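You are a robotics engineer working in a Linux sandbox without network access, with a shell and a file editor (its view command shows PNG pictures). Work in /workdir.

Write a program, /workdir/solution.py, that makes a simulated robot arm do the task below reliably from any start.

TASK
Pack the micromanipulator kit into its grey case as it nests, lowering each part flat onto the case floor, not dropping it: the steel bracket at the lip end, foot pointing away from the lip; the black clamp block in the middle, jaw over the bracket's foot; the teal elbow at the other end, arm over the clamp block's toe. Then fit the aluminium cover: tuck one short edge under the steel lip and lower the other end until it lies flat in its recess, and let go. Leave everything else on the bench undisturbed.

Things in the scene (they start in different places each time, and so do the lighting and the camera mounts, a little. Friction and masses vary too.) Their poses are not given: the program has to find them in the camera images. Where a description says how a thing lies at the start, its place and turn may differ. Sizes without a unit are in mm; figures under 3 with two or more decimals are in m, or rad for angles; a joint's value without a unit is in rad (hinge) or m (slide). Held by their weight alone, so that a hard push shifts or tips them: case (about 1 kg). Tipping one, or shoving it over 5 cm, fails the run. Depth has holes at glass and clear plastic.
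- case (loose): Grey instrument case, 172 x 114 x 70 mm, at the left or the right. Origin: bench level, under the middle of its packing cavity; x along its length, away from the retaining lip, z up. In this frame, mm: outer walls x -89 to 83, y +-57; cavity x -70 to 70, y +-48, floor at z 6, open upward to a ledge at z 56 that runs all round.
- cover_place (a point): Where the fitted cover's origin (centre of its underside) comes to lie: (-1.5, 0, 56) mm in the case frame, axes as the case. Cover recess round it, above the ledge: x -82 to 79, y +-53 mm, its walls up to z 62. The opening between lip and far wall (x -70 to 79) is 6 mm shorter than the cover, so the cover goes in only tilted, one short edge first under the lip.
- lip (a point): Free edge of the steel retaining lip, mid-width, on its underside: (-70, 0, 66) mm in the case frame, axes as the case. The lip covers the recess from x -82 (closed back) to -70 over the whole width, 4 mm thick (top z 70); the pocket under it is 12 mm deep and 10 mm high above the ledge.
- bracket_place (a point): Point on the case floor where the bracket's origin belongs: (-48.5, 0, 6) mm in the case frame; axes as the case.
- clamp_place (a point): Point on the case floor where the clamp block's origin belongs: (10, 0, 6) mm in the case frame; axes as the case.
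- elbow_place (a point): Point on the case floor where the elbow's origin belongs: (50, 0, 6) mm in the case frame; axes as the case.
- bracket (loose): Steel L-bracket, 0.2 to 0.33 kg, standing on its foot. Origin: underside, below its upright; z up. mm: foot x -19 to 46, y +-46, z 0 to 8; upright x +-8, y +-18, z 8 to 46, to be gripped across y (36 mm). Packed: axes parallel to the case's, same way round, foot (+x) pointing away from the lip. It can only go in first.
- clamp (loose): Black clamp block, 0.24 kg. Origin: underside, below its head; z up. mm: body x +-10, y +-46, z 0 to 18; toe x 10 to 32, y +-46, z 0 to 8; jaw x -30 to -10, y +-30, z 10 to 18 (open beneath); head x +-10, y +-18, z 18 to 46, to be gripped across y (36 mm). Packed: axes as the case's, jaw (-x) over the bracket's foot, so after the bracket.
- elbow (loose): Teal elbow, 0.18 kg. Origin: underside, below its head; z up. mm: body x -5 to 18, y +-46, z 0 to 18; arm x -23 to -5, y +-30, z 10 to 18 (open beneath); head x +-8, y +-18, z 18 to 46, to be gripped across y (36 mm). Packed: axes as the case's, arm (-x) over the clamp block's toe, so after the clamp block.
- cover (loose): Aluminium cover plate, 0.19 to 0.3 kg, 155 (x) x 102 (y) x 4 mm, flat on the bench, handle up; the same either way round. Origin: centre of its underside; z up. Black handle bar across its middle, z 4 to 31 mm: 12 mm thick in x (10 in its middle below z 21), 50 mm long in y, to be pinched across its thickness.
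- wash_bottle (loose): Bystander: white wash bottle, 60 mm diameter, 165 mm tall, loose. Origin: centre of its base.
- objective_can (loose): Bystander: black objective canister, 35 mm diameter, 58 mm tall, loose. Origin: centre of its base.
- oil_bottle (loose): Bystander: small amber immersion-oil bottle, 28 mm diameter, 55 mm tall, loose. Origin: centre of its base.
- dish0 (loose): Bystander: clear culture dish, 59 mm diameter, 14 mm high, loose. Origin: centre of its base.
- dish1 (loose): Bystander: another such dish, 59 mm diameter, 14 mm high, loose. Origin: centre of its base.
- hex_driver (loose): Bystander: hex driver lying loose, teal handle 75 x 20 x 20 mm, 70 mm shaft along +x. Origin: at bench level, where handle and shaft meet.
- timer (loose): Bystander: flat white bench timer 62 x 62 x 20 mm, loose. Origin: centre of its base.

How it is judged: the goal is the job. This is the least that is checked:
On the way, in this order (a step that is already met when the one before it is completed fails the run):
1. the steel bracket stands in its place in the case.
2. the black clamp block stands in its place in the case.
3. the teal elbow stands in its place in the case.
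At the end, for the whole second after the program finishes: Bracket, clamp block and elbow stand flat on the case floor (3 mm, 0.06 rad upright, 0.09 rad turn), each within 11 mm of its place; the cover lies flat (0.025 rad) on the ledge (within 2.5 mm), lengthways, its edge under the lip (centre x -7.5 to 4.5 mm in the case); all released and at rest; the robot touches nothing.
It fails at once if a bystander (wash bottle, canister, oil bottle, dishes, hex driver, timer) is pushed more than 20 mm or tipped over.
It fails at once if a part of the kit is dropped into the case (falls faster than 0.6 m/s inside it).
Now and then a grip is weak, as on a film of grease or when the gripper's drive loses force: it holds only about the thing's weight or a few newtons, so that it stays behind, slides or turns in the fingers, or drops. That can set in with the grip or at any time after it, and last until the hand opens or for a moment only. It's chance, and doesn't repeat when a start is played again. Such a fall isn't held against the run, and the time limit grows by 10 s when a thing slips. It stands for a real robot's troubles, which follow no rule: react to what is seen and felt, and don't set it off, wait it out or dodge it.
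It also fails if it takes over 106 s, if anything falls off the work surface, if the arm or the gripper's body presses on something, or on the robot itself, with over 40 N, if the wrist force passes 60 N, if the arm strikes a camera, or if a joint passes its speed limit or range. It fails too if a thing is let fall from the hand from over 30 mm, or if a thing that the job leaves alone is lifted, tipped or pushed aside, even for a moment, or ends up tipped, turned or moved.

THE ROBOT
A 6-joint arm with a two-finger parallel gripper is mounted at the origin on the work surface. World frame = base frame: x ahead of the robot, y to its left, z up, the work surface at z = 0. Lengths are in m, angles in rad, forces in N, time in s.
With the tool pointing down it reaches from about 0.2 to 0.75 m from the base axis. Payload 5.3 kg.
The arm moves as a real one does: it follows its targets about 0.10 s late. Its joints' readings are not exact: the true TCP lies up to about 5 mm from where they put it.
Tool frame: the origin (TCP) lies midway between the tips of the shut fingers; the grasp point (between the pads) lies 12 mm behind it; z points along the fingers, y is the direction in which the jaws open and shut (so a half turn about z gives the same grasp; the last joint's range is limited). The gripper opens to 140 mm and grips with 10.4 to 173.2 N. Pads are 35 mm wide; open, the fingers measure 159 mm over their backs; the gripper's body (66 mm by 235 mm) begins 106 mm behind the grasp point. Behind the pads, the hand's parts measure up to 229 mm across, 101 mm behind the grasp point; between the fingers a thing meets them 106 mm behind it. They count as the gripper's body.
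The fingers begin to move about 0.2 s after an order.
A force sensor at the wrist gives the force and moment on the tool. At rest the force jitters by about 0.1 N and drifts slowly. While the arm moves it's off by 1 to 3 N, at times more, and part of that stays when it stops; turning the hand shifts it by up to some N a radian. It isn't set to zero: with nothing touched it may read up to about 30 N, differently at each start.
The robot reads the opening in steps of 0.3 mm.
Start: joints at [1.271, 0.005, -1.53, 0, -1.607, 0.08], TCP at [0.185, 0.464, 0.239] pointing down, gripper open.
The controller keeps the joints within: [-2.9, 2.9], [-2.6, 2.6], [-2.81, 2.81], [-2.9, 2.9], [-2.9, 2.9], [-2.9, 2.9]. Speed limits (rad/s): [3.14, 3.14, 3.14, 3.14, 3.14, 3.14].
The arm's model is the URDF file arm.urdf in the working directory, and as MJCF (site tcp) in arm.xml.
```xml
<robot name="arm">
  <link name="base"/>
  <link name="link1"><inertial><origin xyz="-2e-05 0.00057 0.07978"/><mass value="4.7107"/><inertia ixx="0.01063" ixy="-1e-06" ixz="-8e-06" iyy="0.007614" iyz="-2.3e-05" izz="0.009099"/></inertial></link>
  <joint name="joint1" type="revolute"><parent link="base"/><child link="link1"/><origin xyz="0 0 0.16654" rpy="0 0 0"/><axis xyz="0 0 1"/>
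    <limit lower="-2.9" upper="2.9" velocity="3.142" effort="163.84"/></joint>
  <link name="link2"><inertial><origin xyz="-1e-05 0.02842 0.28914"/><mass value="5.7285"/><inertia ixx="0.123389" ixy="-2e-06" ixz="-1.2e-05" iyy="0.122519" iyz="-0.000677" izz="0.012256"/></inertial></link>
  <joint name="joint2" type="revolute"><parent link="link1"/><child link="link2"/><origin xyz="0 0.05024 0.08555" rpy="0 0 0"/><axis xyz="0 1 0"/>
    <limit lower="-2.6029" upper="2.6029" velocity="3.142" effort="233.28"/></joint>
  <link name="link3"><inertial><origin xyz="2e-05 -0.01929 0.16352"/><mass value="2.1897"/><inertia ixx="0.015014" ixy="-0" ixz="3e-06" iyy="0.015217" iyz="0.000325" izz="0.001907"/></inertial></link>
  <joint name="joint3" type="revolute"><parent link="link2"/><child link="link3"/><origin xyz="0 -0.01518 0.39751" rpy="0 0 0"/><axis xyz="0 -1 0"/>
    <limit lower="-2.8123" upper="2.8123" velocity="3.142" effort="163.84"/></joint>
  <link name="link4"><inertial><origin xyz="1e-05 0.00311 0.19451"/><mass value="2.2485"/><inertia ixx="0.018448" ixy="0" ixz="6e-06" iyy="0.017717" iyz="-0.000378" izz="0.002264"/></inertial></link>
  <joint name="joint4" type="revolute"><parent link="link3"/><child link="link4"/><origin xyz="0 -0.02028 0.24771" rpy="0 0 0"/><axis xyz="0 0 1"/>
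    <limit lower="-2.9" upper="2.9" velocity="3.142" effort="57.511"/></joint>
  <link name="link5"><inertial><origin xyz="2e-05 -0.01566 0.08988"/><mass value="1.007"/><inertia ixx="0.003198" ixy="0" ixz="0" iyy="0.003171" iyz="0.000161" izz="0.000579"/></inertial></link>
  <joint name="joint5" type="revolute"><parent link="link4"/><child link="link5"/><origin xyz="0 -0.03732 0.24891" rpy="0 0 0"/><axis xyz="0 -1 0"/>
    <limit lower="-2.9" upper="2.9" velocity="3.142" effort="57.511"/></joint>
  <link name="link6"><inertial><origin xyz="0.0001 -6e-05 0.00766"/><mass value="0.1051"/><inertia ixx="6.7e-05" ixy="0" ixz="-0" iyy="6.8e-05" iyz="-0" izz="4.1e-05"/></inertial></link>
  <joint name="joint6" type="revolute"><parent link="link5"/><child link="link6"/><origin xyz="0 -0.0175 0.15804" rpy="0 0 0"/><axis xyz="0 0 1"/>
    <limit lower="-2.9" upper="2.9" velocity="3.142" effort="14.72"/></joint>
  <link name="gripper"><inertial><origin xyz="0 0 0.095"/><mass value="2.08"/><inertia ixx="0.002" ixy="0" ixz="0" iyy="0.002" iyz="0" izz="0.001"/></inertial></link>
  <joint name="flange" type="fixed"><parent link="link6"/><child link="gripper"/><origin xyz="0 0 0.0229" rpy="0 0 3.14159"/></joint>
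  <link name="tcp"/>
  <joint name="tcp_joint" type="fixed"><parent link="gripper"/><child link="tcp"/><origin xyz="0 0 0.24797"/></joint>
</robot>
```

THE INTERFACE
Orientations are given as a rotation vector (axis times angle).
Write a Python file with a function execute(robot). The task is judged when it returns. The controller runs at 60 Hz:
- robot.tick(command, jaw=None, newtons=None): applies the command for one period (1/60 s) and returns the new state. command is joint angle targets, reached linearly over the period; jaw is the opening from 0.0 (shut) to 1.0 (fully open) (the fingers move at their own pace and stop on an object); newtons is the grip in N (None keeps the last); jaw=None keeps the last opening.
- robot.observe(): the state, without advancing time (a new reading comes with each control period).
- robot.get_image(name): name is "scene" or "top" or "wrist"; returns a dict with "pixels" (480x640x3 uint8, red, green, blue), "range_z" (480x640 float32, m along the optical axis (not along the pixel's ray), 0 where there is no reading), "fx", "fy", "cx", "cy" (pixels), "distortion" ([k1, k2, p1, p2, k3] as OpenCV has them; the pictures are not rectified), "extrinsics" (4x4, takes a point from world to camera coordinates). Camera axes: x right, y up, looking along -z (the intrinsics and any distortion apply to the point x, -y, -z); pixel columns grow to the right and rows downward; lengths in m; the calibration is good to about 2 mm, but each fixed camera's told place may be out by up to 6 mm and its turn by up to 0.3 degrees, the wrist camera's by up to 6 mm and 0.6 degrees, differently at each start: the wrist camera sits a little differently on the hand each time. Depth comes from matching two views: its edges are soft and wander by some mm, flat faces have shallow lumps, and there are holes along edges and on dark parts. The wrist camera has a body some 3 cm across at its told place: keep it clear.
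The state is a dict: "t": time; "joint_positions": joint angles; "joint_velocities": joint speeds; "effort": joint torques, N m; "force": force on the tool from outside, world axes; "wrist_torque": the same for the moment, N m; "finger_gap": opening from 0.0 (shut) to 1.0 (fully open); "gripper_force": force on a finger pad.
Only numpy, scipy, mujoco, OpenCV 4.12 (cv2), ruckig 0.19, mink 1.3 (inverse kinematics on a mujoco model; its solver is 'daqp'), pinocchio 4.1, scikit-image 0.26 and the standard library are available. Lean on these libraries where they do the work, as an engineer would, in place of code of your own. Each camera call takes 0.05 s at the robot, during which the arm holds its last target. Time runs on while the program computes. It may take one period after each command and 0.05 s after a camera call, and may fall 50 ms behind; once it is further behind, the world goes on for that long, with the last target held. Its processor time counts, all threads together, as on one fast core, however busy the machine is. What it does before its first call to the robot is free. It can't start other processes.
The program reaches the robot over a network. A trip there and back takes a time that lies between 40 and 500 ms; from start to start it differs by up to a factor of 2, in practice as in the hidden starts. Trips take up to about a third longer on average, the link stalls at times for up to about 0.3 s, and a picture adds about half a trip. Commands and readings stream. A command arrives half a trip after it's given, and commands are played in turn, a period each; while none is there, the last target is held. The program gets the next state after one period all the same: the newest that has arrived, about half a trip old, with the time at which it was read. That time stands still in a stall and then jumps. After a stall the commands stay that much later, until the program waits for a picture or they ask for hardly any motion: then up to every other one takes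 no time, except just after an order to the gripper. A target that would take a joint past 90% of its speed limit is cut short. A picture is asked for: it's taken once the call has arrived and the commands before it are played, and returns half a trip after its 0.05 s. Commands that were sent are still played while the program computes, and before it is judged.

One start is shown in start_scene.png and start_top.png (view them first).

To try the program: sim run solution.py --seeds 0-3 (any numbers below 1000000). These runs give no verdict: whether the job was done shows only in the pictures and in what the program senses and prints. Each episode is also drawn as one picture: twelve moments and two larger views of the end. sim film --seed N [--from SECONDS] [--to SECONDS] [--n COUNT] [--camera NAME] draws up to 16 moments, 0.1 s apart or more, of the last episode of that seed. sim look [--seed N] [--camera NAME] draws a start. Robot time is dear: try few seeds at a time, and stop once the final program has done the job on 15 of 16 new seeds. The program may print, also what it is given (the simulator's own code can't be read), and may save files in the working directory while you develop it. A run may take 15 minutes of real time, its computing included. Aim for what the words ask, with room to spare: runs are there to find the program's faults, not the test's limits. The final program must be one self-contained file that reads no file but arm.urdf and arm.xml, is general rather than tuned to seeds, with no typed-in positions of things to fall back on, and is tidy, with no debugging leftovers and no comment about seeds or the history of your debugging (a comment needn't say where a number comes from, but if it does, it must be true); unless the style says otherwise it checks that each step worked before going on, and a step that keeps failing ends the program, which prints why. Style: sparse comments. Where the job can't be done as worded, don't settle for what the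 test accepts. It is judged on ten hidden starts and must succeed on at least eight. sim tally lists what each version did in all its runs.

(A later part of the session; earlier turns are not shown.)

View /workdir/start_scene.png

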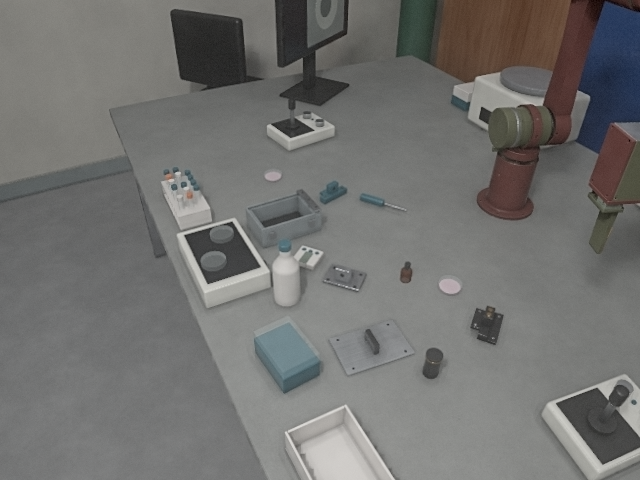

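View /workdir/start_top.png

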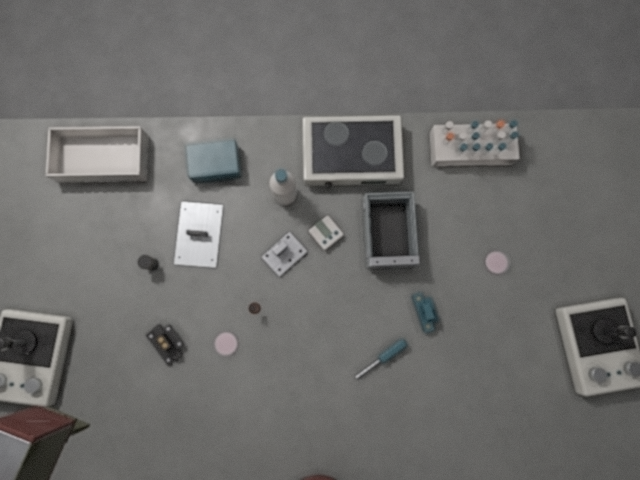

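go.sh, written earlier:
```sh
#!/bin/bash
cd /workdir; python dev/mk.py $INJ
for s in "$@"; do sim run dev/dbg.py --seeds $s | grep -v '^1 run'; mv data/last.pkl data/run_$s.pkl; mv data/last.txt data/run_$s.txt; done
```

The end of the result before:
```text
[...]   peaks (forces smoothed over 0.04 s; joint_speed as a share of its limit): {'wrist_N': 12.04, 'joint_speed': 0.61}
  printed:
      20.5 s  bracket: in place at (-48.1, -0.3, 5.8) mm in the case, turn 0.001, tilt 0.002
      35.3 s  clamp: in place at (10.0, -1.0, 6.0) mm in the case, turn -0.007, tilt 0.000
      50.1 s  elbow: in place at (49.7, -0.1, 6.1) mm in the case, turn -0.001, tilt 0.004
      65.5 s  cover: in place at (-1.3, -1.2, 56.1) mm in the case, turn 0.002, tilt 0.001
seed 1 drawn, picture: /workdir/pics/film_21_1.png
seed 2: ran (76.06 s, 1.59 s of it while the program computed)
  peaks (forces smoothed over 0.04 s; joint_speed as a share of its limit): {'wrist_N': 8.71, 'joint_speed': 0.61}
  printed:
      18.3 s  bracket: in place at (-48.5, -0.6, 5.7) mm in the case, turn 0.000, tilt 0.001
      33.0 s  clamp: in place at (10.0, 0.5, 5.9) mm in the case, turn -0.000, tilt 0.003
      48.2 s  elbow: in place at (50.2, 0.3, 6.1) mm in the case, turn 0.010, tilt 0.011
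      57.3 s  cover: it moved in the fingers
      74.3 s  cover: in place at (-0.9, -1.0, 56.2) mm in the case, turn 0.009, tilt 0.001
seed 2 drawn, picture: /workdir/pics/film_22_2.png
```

```bash
cd /workdir; cat > dev/sp.py <<'E'
from util import *
import sys
np.set_printoptions(precision=2,suppress=True,linewidth=200)
for s in sys.argv[1:]:
    L=pickle.load(open(f'data/run_{s}.pkl','rb')); q=np.array([t[0] for t in L['ticks']]); v=np.diff(q,axis=0)*60; k=abs(v).max(1).argmax()
    w=np.array([t[1]['joint_velocities'] for t in L['ticks']]); j=abs(w).max(1).argmax()
    print(s,'cmd',L['ticks'][k][1]['t'],v[k],'real',L['ticks'][j][1]['t'],w[j],'qmax',abs(q).max(0))
    if abs(w).max()>2.5:
        for i in range(j-50,j+10,3): print(round(L['ticks'][i][1]['t'],2),v[i],w[i])
E
python dev/sp.py 7 1 2; grep -A22 'plan cover' data/run_2.txt | head -24; grep -v 'see ' data/run_1.txt;  python dev/tr.py 1 30 34 8
```

View /workdir/pics/film_20_7.png

```text
7 cmd 31.8833 [ 0.29 -1.12 -1.46 -1.55  0.12  3.05] real 32.1333 [ 0.3  -0.9  -1.21 -1.42 -0.    2.78] qmax [1.27 0.59 2.33 0.69 1.63 2.38]
30.78 [0. 0. 0. 0. 0. 0.] [-0.   -0.01  0.03  0.   -0.04 -0.  ]
30.83 [0. 0. 0. 0. 0. 0.] [ 0.    0.    0.01  0.   -0.02 -0.  ]
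30.88 [0. 0. 0. 0. 0. 0.] [-0.    0.    0.    0.   -0.01 -0.  ]
30.93 [0. 0. 0. 0. 0. 0.] [-0.  0. -0.  0. -0. -0.]
31.5 [-0.   -0.05 -0.06 -0.02  0.03  0.06] [ 0. -0.  0.  0.  0.  0.]
31.55 [-0.01 -0.22 -0.3  -0.11  0.15  0.29] [-0.    0.    0.    0.01 -0.    0.  ]
31.6 [-0.01 -0.48 -0.64 -0.24  0.32  0.64] [-0. -0.  0. -0. -0. -0.]
31.65 [-0.01 -0.73 -0.96 -0.41  0.47  1.04] [-0.  0. -0.  0. -0. -0.]
31.7 [ 0.02 -0.96 -1.25 -0.63  0.57  1.5 ] [ 0.   -0.07 -0.03 -0.    0.01  0.06]
31.75 [ 0.08 -1.15 -1.5  -0.93  0.61  2.04] [-0.   -0.25 -0.31 -0.01  0.12  0.38]
31.8 [ 0.16 -1.27 -1.63 -1.25  0.53  2.6 ] [-0.   -0.47 -0.62 -0.19  0.31  0.67]
31.85 [ 0.25 -1.22 -1.58 -1.49  0.31  2.97] [ 0.   -0.7  -0.93 -0.41  0.45  1.06]
31.89 [ 0.31 -1.05 -1.38 -1.55  0.03  3.03] [-0.   -0.89 -1.17 -0.6   0.53  1.44]
31.95 [ 0.32 -0.79 -1.08 -1.38 -0.2   2.75] [ 0.06 -1.12 -1.44 -0.93  0.55  2.04]
31.99 [ 0.28 -0.53 -0.77 -1.08 -0.32  2.22] [ 0.13 -1.19 -1.53 -1.16  0.47  2.42]
32.05 [ 0.22 -0.33 -0.52 -0.78 -0.33  1.66] [ 0.21 -1.14 -1.46 -1.37  0.26  2.68]
32.1 [ 0.15 -0.19 -0.32 -0.5  -0.26  1.12] [ 0.27 -1.   -1.31 -1.42  0.05  2.77]
32.14 [ 0.08 -0.08 -0.16 -0.26 -0.15  0.59] [ 0.3  -0.87 -1.17 -1.41 -0.    2.76]
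32.19 [ 0.02 -0.01 -0.06 -0.08 -0.02  0.19] [ 0.29 -0.64 -0.88 -1.2  -0.18  2.33]
32.25 [-0.    0.03 -0.04 -0.03  0.06  0.05] [ 0.22 -0.39 -0.58 -0.83 -0.28  1.69]
1 cmd 42.1667 [ 0.43  0.41  0.46 -0.02 -0.05  1.92] real 42.4667 [ 0.41  0.42  0.47 -0.02 -0.06  1.92] qmax [1.27 0.54 2.06 0.05 1.61 2.65]
2 cmd 40.5667 [-0.2   0.1   0.13  0.01 -0.02 -1.91] real 40.4583 [-0.2   0.08  0.1  -0.   -0.01 -1.91] qmax [1.27 0.56 1.88 0.02 1.62 2.71]
48.2 plan cover [0.0, 0.0, 10.0, -90.0, 0.0, -0.0] False cpu 0.03
50.0 see cover [636.1, 258.4, 0.0, 43.4, -0.0, -0.0] [0.9 0. ] from [633.7, 258.3, 0.0, 46.0, 0.0, 0.0]
50.0 plan cover [0.0, 0.0, 10.0, -90.0, 0.0, -0.0] False cpu 0.03
52.9 see cover [635.6, 258.3, 8.6, 43.0, -0.3, -0.2] [0.82 0.  ] from [635.5, 258.2, 12.2, 43.4, 0.1, 0.0]
52.9 hold False [-0.0, 0.1, -13.6, 89.6, -0.4, -0.2]
54.3 feel False z 17.4 dF [-0.1 -0.4 -0.4]
54.9 feel False z 13.7 dF [ 0.1 -0.2  0.1]
55.5 feel True z 13.6 dF [-1.7  0.1  9.2]
57.3 REPORT cover: it moved in the fingers
57.6 see cover [637.1, 258.5, -0.0, 43.0, 0.0, -0.0] [0.91 0.  ] from [636.2, 258.5, 0.0, 43.0, 0.0, 0.0]
57.6 plan cover [0.0, 0.0, 10.0, -90.0, 0.0, -0.0] False cpu 0.03
58.4 see cover [637.0, 258.6, -0.0, 43.0, -0.0, -0.1] [0.9 0. ] from [637.1, 258.5, -0.0, 43.0, 0.0, -0.0]
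58.4 plan cover [0.0, 0.0, 10.0, -90.0, 0.0, -0.0] False cpu 0.03
61.1 see cover [636.2, 258.5, 12.4, 42.7, 0.0, -0.1] [0.82 0.  ] from [636.6, 258.1, 12.2, 43.0, 0.1, -0.1]
61.1 hold True [-0.5, 0.0, -9.8, 89.8, -0.1, -0.0]
65.4 see cover [558.2, -175.9, 88.7, -2.3, -5.0, 0.1] [0.79 0.02] from [558.2, -175.8, 88.7, -2.2, -5.0, -0.0]
65.4 hold True [-0.4, 0.0, -9.7, 89.7, -0.0, 0.0]
65.4 see case [544.6, -175.5, -0.1, -2.1, 0.0, 0.0] [0.29 0.  ] from [544.8, -175.2, -0.1, -2.2, 0.0, 0.0]
67.1 feel False z 75.3 dF [ 0.   0.3 -0.7]
69.7 feel False z 74.3 dF [ 0.3 -0.1  0.5]
71.3 feel False z 67.6 dF [ 0.6 -0.   0.1]
72.6 feel True z 65.7 dF [-1.2  1.7 10.7]
74.3 see case [544.3, -175.5, -0.2, -2.3, 0.0, 0.0] [0.3  0.01] from [544.6, -175.5, -0.1, -2.1, 0.0, 0.0]
74.3 see cover [543.3, -176.6, 56.0, -1.8, 0.0, -0.0] [0.8 0. ] from [543.1, -175.4, 55.9, -2.1, 0.0, 0.0]
3.7 plan bracket [2.0, 0.0, 24.0, 0.0, 0.0, -0.0] False cpu 0.04
6.0 plan bracket [2.0, 0.0, 24.0, 0.0, 0.0, -0.0] False cpu 0.04
8.7 hold True [-1.6, 0.5, -23.9, -0.5, 0.1, 0.1]
12.2 hold True [-1.6, 0.5, -23.9, -0.7, -0.1, -0.0]
15.2 feel False z 78.3 dF [ 0.2  0.2 -0.7]
16.2 feel False z 50.4 dF [-0.   0.2 -1.2]
17.2 feel False z 33.3 dF [ 0.2  0.4 -1.4]
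17.9 feel False z 29.6 dF [ 0.7  0.3 -0.3]
18.5 feel True z 29.8 dF [-2.6  1.2 14. ]
20.5 REPORT bracket: in place at (-48.1, -0.3, 5.8) mm in the case, turn 0.001, tilt 0.002
20.5 plan clamp [0.0, 0.0, 24.0, 180.0, 0.0, -0.0] False cpu 0.03
22.0 plan clamp [0.0, 0.0, 24.0, 180.0, 0.0, -0.0] False cpu 0.03
24.7 hold True [-0.6, 0.2, -23.8, -179.9, -0.3, 0.2]
28.6 hold True [-0.6, 0.1, -23.9, -179.9, -0.6, 0.2]
30.4 feel False z 77.8 dF [ 0.2 -0.1 -0.3]
31.4 feel False z 50.0 dF [-0.3 -0.4 -0. ]
32.4 feel False z 32.8 dF [-0.3  0.2 -0.4]
33.2 feel True z 29.9 dF [-2.   0.   7.4]
35.3 REPORT clamp: in place at (10.0, -1.0, 6.0) mm in the case, turn -0.007, tilt 0.000
35.3 plan elbow [-4.0, 0.0, 24.0, 180.0, 0.0, -0.0] False cpu 0.04
37.6 plan elbow [-4.0, 0.0, 24.0, 180.0, 0.0, -0.0] False cpu 0.04
40.4 hold True [-4.6, 0.3, -23.7, -179.9, -1.0, 0.2]
43.6 hold True [-4.3, 0.1, -23.8, -180.0, -0.8, 0.4]
45.2 feel False z 77.9 dF [-0.6 -0.2 -0.4]
46.2 feel False z 50.1 dF [-0.4  0.2 -0.5]
47.2 feel False z 32.9 dF [-0.5  0.3 -0.2]
48.1 feel True z 29.8 dF [-0.6  0.8  4. ]
50.1 REPORT elbow: in place at (49.7, -0.1, 6.1) mm in the case, turn -0.001, tilt 0.004
50.1 plan cover [0.0, 0.0, 10.0, -90.0, 0.0, -0.0] False cpu 0.03
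52.1 plan cover [0.0, 0.0, 10.0, -90.0, 0.0, -0.0] False cpu 0.02
55.0 hold True [-0.3, 0.5, -10.0, 90.0, -0.1, -0.0]
57.6 hold True [-0.1, 0.6, -10.0, 90.1, -0.1, -0.0]
59.3 feel False z 75.5 dF [ 0.1 -0.2 -0.5]
60.8 feel False z 74.5 dF [-0.7 -0.4 -0.1]
62.4 feel False z 67.8 dF [ 0.4 -0.1 -0.7]
63.8 feel True z 65.9 dF [-0.7  0.5 11.2]
65.5 REPORT cover: in place at (-1.3, -1.2, 56.1) mm in the case, turn 0.002, tilt 0.001
30.06 [ 630.  -149.6   77.4] [ 629.8 -149.5   85.6] [ 0.9 -6.5 -7. ] [-0.2 -0.8  1.2] 35.8 22.0
30.19 [ 630.  -149.6   76.1] [ 629.8 -149.7   81. ] [ 0.2 -6.2 -8.1] [-0.2 -0.9  1. ] 35.8 22.0
30.32 [ 630.  -149.6   76.1] [ 629.8 -149.8   77.1] [ 1.  -6.5 -8.2] [-0.1 -1.   1.1] 35.8 22.0
30.46 [ 630.  -149.6   75.6] [ 629.9 -149.5   76. ] [ 1.2 -6.2 -7.8] [-0.  -1.   1.1] 35.8 22.0
30.59 [ 630.  -149.6   71.2] [ 630.  -149.4   76. ] [ 1.  -6.2 -7.6] [-0.  -0.8  1.1] 35.8 22.0
30.71 [ 630.  -149.6   65.2] [ 630.3 -149.4   75.6] [ 0.  -6.2 -6.4] [ 0.  -0.3  1. ] 35.8 22.0
30.86 [ 630.  -149.6   59.2] [ 630.1 -149.4   70.3] [ 0.2 -6.9 -7.4] [-0.2 -0.9  1.1] 35.8 22.0
30.99 [ 630.  -149.6   53.2] [ 629.9 -149.3   64. ] [ 1.4 -7.4 -7.9] [-0.2 -0.9  1.1] 35.8 22.0
31.12 [ 630.  -149.6   48.8] [ 629.9 -149.3   58.1] [ 1. -7. -8.] [-0.2 -0.8  1.1] 35.8 22.0
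31.25 [ 630.  -149.6   48.3] [ 630.  -149.3   52.8] [ 0.9 -6.2 -7.3] [-0.3 -1.   1.1] 35.8 22.0
31.38 [ 630.  -149.6   48.3] [ 629.8 -149.3   48.7] [ 0.5 -6.6 -7.8] [-0.2 -0.8  1.1] 35.8 22.0
31.52 [ 630.  -149.6   48.1] [ 630.  -149.3   48.2] [ 0.8 -6.6 -7.7] [-0.1 -0.9  1.1] 35.8 22.0
31.65 [ 630.  -149.6   45.5] [ 630.  -149.3   48.2] [ 0.6 -6.7 -7.5] [-0.2 -0.8  1.1] 35.8 22.0
31.77 [ 630.  -149.6   41.5] [ 630.  -149.3   48.2] [ 0.7 -6.7 -7.3] [-0.1 -0.9  1.1] 35.8 22.0
31.93 [ 630.  -149.6   37.5] [ 630.3 -149.4   45.3] [ 0.9 -6.7 -8. ] [-0.  -1.   1.1] 35.8 22.0
32.06 [ 630.  -149.6   33.6] [ 630.  -149.3   41. ] [ 0.8 -6.6 -7.8] [-0.1 -0.8  1.1] 35.8 22.0
32.19 [ 630.  -149.6   31.2] [ 630.  -149.3   36.9] [ 0.4 -6.6 -7.5] [-0.2 -0.9  1. ] 35.8 22.0
32.33 [ 630.  -149.6   31.1] [ 629.9 -149.5   33.1] [ 0.5 -6.4 -7.9] [-0.3 -0.9  1.1] 35.8 22.0
32.45 [ 630.  -149.6   31.1] [ 629.8 -149.8   31.1] [ 0.5 -6.2 -7.8] [-0.2 -0.8  1. ] 35.8 22.0
32.58 [ 630.  -149.6   30.4] [ 629.9 -149.8   31. ] [ 0.5 -6.5 -7.5] [-0.1 -0.8  1.1] 35.8 22.0
32.73 [ 630.  -149.6   28.8] [ 630.  -149.9   31. ] [ 0.5 -6.6 -7.2] [-0.1 -0.7  1.1] 35.8 22.0
32.86 [ 630.  -149.6   27.6] [ 630.2 -149.9   30.3] [ 0.6 -6.4 -6.8] [-0.2 -0.9  1.1] 35.8 22.0
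32.99 [ 630.  -149.6   27.4] [ 629.8 -149.8   28.4] [ 0.1 -6.4 -7.2] [-0.1 -0.8  1. ] 35.8 22.0
33.11 [ 629.9 -149.7   27.7] [ 629.8 -150.    28.2] [ 0.1 -5.5 -1.9] [5.7 0.2 1. ] 35.8 22.0
33.26 [ 629.8 -149.9   28.2] [ 630.2 -150.1   28.2] [-0.9 -6.2 -0.2] [4.  4.2 1.7] 35.8 22.0
33.38 [ 629.8 -149.9   28.2] [ 630.2 -150.1   28.2] [-1.  -6.2 -0.3] [3.9 4.1 1.6] 35.8 22.0
33.52 [ 629.8 -149.9   28.2] [ 630.2 -150.1   28.2] [-1.  -6.1 -0.4] [3.9 4.3 1.7] 35.8 22.0
33.65 [ 629.8 -149.9   28.2] [ 630.1 -150.1   28.1] [ 0.5 -6.4 -4.8] [-0.2 -0.8  1. ] 42.9 0.0
33.79 [ 629.8 -149.9   28.2] [ 630.  -150.1   27.9] [ 0.8 -6.6 -5.2] [-0.  -0.8  1.1] 47.8 0.0
33.92 [ 629.8 -149.9   28.2] [ 629.9 -150.1   27.9] [ 0.7 -6.5 -5.2] [-0.1 -1.   1.2] 47.8 0.0
```

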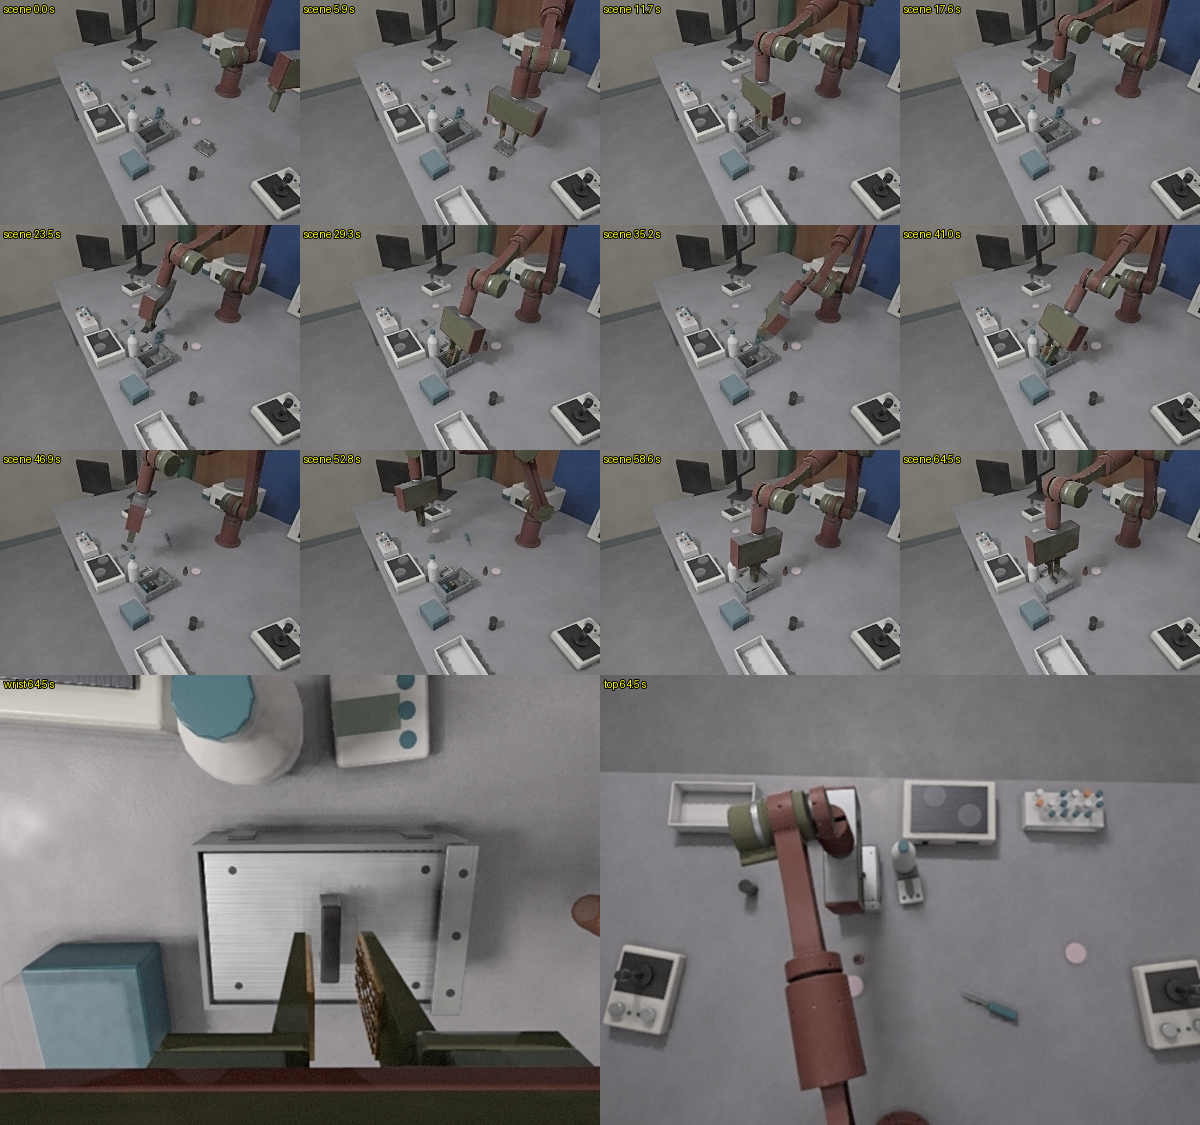

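```bash
cd /workdir; PYTHONPATH=dev python - <<'E'
from ed import Ed
with Ed() as rep:
    rep("""        for t in np.arange(DT, max(b + p.duration for b, p, _ in timed) + DT, DT):
            self.target""","""        t, step, finish = 0.0, DT, max(b + p.duration for b, p, _ in timed)
        while t < finish:
            t += step
            self.target""")
    rep("""            self.q = q
            self.tick()
""","""            step = DT / max(1, abs(q - self.q).max() / step / JOINT_SPEED)
            self.q = q
            self.tick()
""")
    rep("JOINT_MARGIN = 0.08","JOINT_MARGIN, JOINT_SPEED = 0.08, 2.1\nWRIST_LENGTH = 0.429")
    rep("""        return q if reached else None""","""        wrist = apply(T, np.array([0, 0, -WRIST_LENGTH]))
        return q if reached and np.linalg.norm(wrist[:2]) > 0.17 else None""")
E
python - <<'E'
s=open('dev/mk.py').read()
s=s.replace("""    try: _ex(R())
""","""    try:
        _ex(R())
        P=_LOG.pop('P'); a=P.arm
        if a.state['t']<98:
            P.travel(raised(a.forward(a.rest),0)); a.wait(.3); R().get_image('top')
""").replace("_ex=execute","_wrap(Packer,'register',lambda s,a,r,t:_LOG.__setitem__('P',s))\n_wrap(Packer,'search',lambda s,a,r,t:_LOG['txt'].append(f\"{s.arm.state['t']:.1f} search {_d(s.kit[a[0]])} cpu {t:.2f}\"))\n_ex=execute").replace("    pickle.dump(","    _LOG.pop('P',0); pickle.dump(")
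open('dev/mk.py','w').write(s)
E
cat > dev/inj_base.py <<'E'

_I={'n':0,'left':0,'name':None,'phase':None,'k':0}
def _pre(cls,n,f):
    o=getattr(cls,n)
    def w(self,*a,**k): f(self,a); return o(self,*a,**k)
    setattr(cls,n,w)
def _ph(p):
    def f(s,a): _I.update(name=a[0],phase=p,k=0)
    return f
_pre(Packer,'line_up',_ph('carry')); _pre(Packer,'pick',_ph('pick'))
_wrap(Packer,'line_up',lambda s,a,r,t:_I.update(phase='insert',k=0))
_t=Arm.tick
def _tick(s):
    _I['k']+=1
    for d in DROPS:
        if (_I['name'],_I['phase'],_I['k'])==d: DROPS.remove(d); _I['left']=22; print('inject',d,s.state['t']); break
    j=s.jaw
    if _I['left']>0 and s.holding: s.jaw=(s.holding+.003)/STROKE
    _I['left']-=1
    _t(s); s.jaw=j
Arm.tick=_tick
E
(cat dev/inj_base.py; echo "DROPS=[('bracket','carry',70),('elbow','carry',75)]") > dev/inj.py; INJ=dev/inj.py dev/go.sh 3; grep -v 'see \|feel' data/run_3.txt
```

```text
seed 3: ran (72.98 s, 2.04 s of it while the program computed)
  peaks (forces smoothed over 0.04 s; joint_speed as a share of its limit): {'wrist_N': 5.63, 'joint_speed': 0.67}
  printed:
    inject ('bracket', 'carry', 70) 10.6833
      14.8 s  bracket: it slipped out of the fingers
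      31.5 s  bracket: in place at (-48.8, 0.1, 5.7) mm in the case, turn -0.008, tilt 0.001
      37.9 s  clamp: it moved in the fingers
      52.0 s  clamp: in place at (10.1, 0.3, 5.8) mm in the case, turn 0.001, tilt 0.001
      53.7 s  elbow: it is not where it was seen
    inject ('elbow', 'carry', 75) 61.9583
      65.0 s  elbow: it slipped out of the fingers
    Stopped: the hand cannot get at the elbow
seed 3 drawn, picture: /workdir/pics/film_23_3.png
3.7 plan bracket [2.0, 0.0, 28.8, -0.0, 16.0, -0.0] False cpu 0.06
6.5 plan bracket [2.0, 0.0, 28.8, -0.0, 16.0, -0.0] False cpu 0.04
9.2 hold True [6.1, 0.3, -28.1, -0.2, -16.0, -0.0]
14.8 REPORT bracket: it slipped out of the fingers
16.6 search [435.9, 118.4, 8.9, -86.5, 0.1, 11.4] cpu 0.44
16.6 plan bracket [2.0, 0.0, 24.0, 0.0, 0.0, -0.0] False cpu 0.04
19.0 plan bracket [2.0, 0.0, 24.0, 0.0, 0.0, -0.0] False cpu 0.04
21.7 hold True [-1.9, 0.3, -24.0, -0.0, 0.2, -0.1]
24.7 hold True [-1.8, 0.4, -24.1, 0.0, -0.1, -0.0]
31.5 REPORT bracket: in place at (-48.8, 0.1, 5.7) mm in the case, turn -0.008, tilt 0.001
31.5 plan clamp [0.0, 0.0, 24.0, 0.0, 0.0, -0.0] False cpu 0.03
33.4 plan clamp [0.0, 0.0, 24.0, 0.0, 0.0, -0.0] False cpu 0.02
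36.2 hold False [-0.4, 0.6, -36.5, -0.3, -0.2, 0.1]
37.9 REPORT clamp: it moved in the fingers
38.1 plan clamp [0.0, 0.0, 24.0, 0.0, 0.0, -0.0] False cpu 0.02
39.1 plan clamp [0.0, 0.0, 24.0, 0.0, 0.0, -0.0] False cpu 0.02
41.7 hold True [-0.4, 0.2, -23.9, -0.1, 0.1, 0.0]
44.4 hold True [-0.3, 0.2, -23.9, -0.2, -0.0, -0.0]
52.0 REPORT clamp: in place at (10.1, 0.3, 5.8) mm in the case, turn 0.001, tilt 0.001
52.0 plan elbow [-4.0, 0.0, 24.0, 0.0, 0.0, -0.0] False cpu 0.06
53.7 REPORT elbow: it is not where it was seen
55.8 search [524.0, 111.7, -0.2, 69.7, -0.1, 0.1] cpu 0.39
55.8 plan elbow [-4.0, 0.0, 24.0, 0.0, 0.0, -0.0] False cpu 0.04
57.6 plan elbow [-4.0, 0.0, 24.0, 0.0, 0.0, -0.0] False cpu 0.05
60.4 hold True [3.3, 0.6, -23.8, -0.3, 1.0, 0.5]
65.0 REPORT elbow: it slipped out of the fingers
68.5 search [608.3, -80.5, 28.4, 81.8, -62.3, 179.8] cpu 0.93
```

View /workdir/pics/film_23_3.png

```bash
cd /workdir; python dev/lk.py 3 16.6 53.7 66.3 68.5; tail -22 data/run_3.txt
```

View /workdir/m.png

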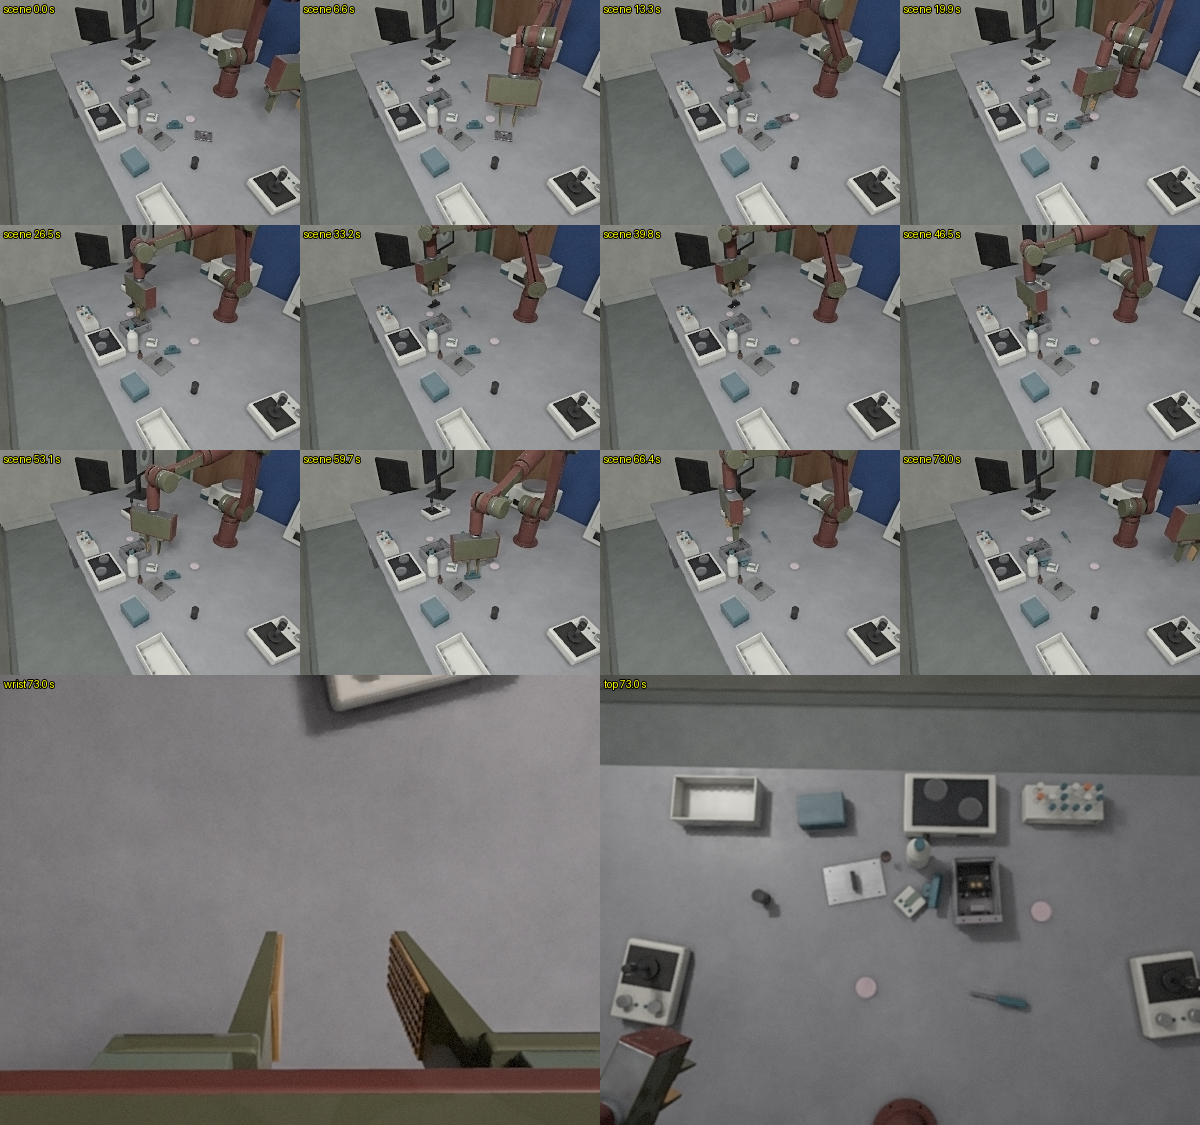

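```text
49.9 feel True z 29.8 dF [-0.4  0.   4.2]
52.0 see case [614.7, -171.5, 0.1, 3.7, 0.0, 0.0] [0.53 0.  ] from [614.7, -171.6, 0.3, 3.7, 0.0, 0.0]
52.0 see clamp [624.7, -170.6, 5.9, 3.7, 0.0, 0.0] [0.96 0.  ] from [624.7, -170.9, 6.3, 3.7, 0.0, 0.0]
52.0 REPORT clamp: in place at (10.1, 0.3, 5.8) mm in the case, turn 0.001, tilt 0.001
52.0 plan elbow [-4.0, 0.0, 24.0, 0.0, 0.0, -0.0] False cpu 0.06
53.7 see elbow None None from [510.7, 117.9, 0.0, 64.1, 0.0, 0.0]
53.7 REPORT elbow: it is not where it was seen
54.3 see elbow None None from [510.7, 117.9, 0.0, 64.1, 0.0, 0.0]
55.8 see cover [635.6, 147.3, 0.1, 101.8, 0.0, -0.1] [0.46 0.  ] from [634.7, 148.0, -0.0, 102.1, 0.0, 0.0]
55.8 search [524.0, 111.7, -0.2, 69.7, -0.1, 0.1] cpu 0.39
55.8 plan elbow [-4.0, 0.0, 24.0, 0.0, 0.0, -0.0] False cpu 0.04
57.6 see elbow [523.1, 111.2, -0.2, 69.5, 0.0, -0.0] [0.98 0.  ] from [524.0, 111.7, -0.2, 69.7, -0.1, 0.1]
57.6 plan elbow [-4.0, 0.0, 24.0, 0.0, 0.0, -0.0] False cpu 0.05
60.4 see elbow [521.8, 110.7, 12.2, 69.3, 1.0, 0.6] [0.85 0.01] from [522.6, 111.1, 12.0, 69.5, 0.1, 0.0]
60.4 hold True [3.3, 0.6, -23.8, -0.3, 1.0, 0.5]
65.0 REPORT elbow: it slipped out of the fingers
65.3 see elbow None None from [664.2, -164.1, 98.7, 4.6, -0.5, -0.2]
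66.5 see case [615.1, -171.8, -0.0, 3.6, 0.0, 0.0] [0.71 0.02] from [614.7, -171.5, 0.1, 3.7, 0.0, 0.0]
66.5 see cover None None from [635.6, 147.3, 0.1, 101.8, 0.0, -0.1]
68.5 see case [614.6, -171.7, 0.1, 3.8, 0.0, 0.0] [0.7  0.02] from [615.1, -171.8, -0.0, 3.6, 0.0, 0.0]
68.5 see cover None None from [635.6, 147.3, 0.1, 101.8, 0.0, -0.1]
68.5 search [608.3, -80.5, 28.4, 81.8, -62.3, 179.8] cpu 0.93
```

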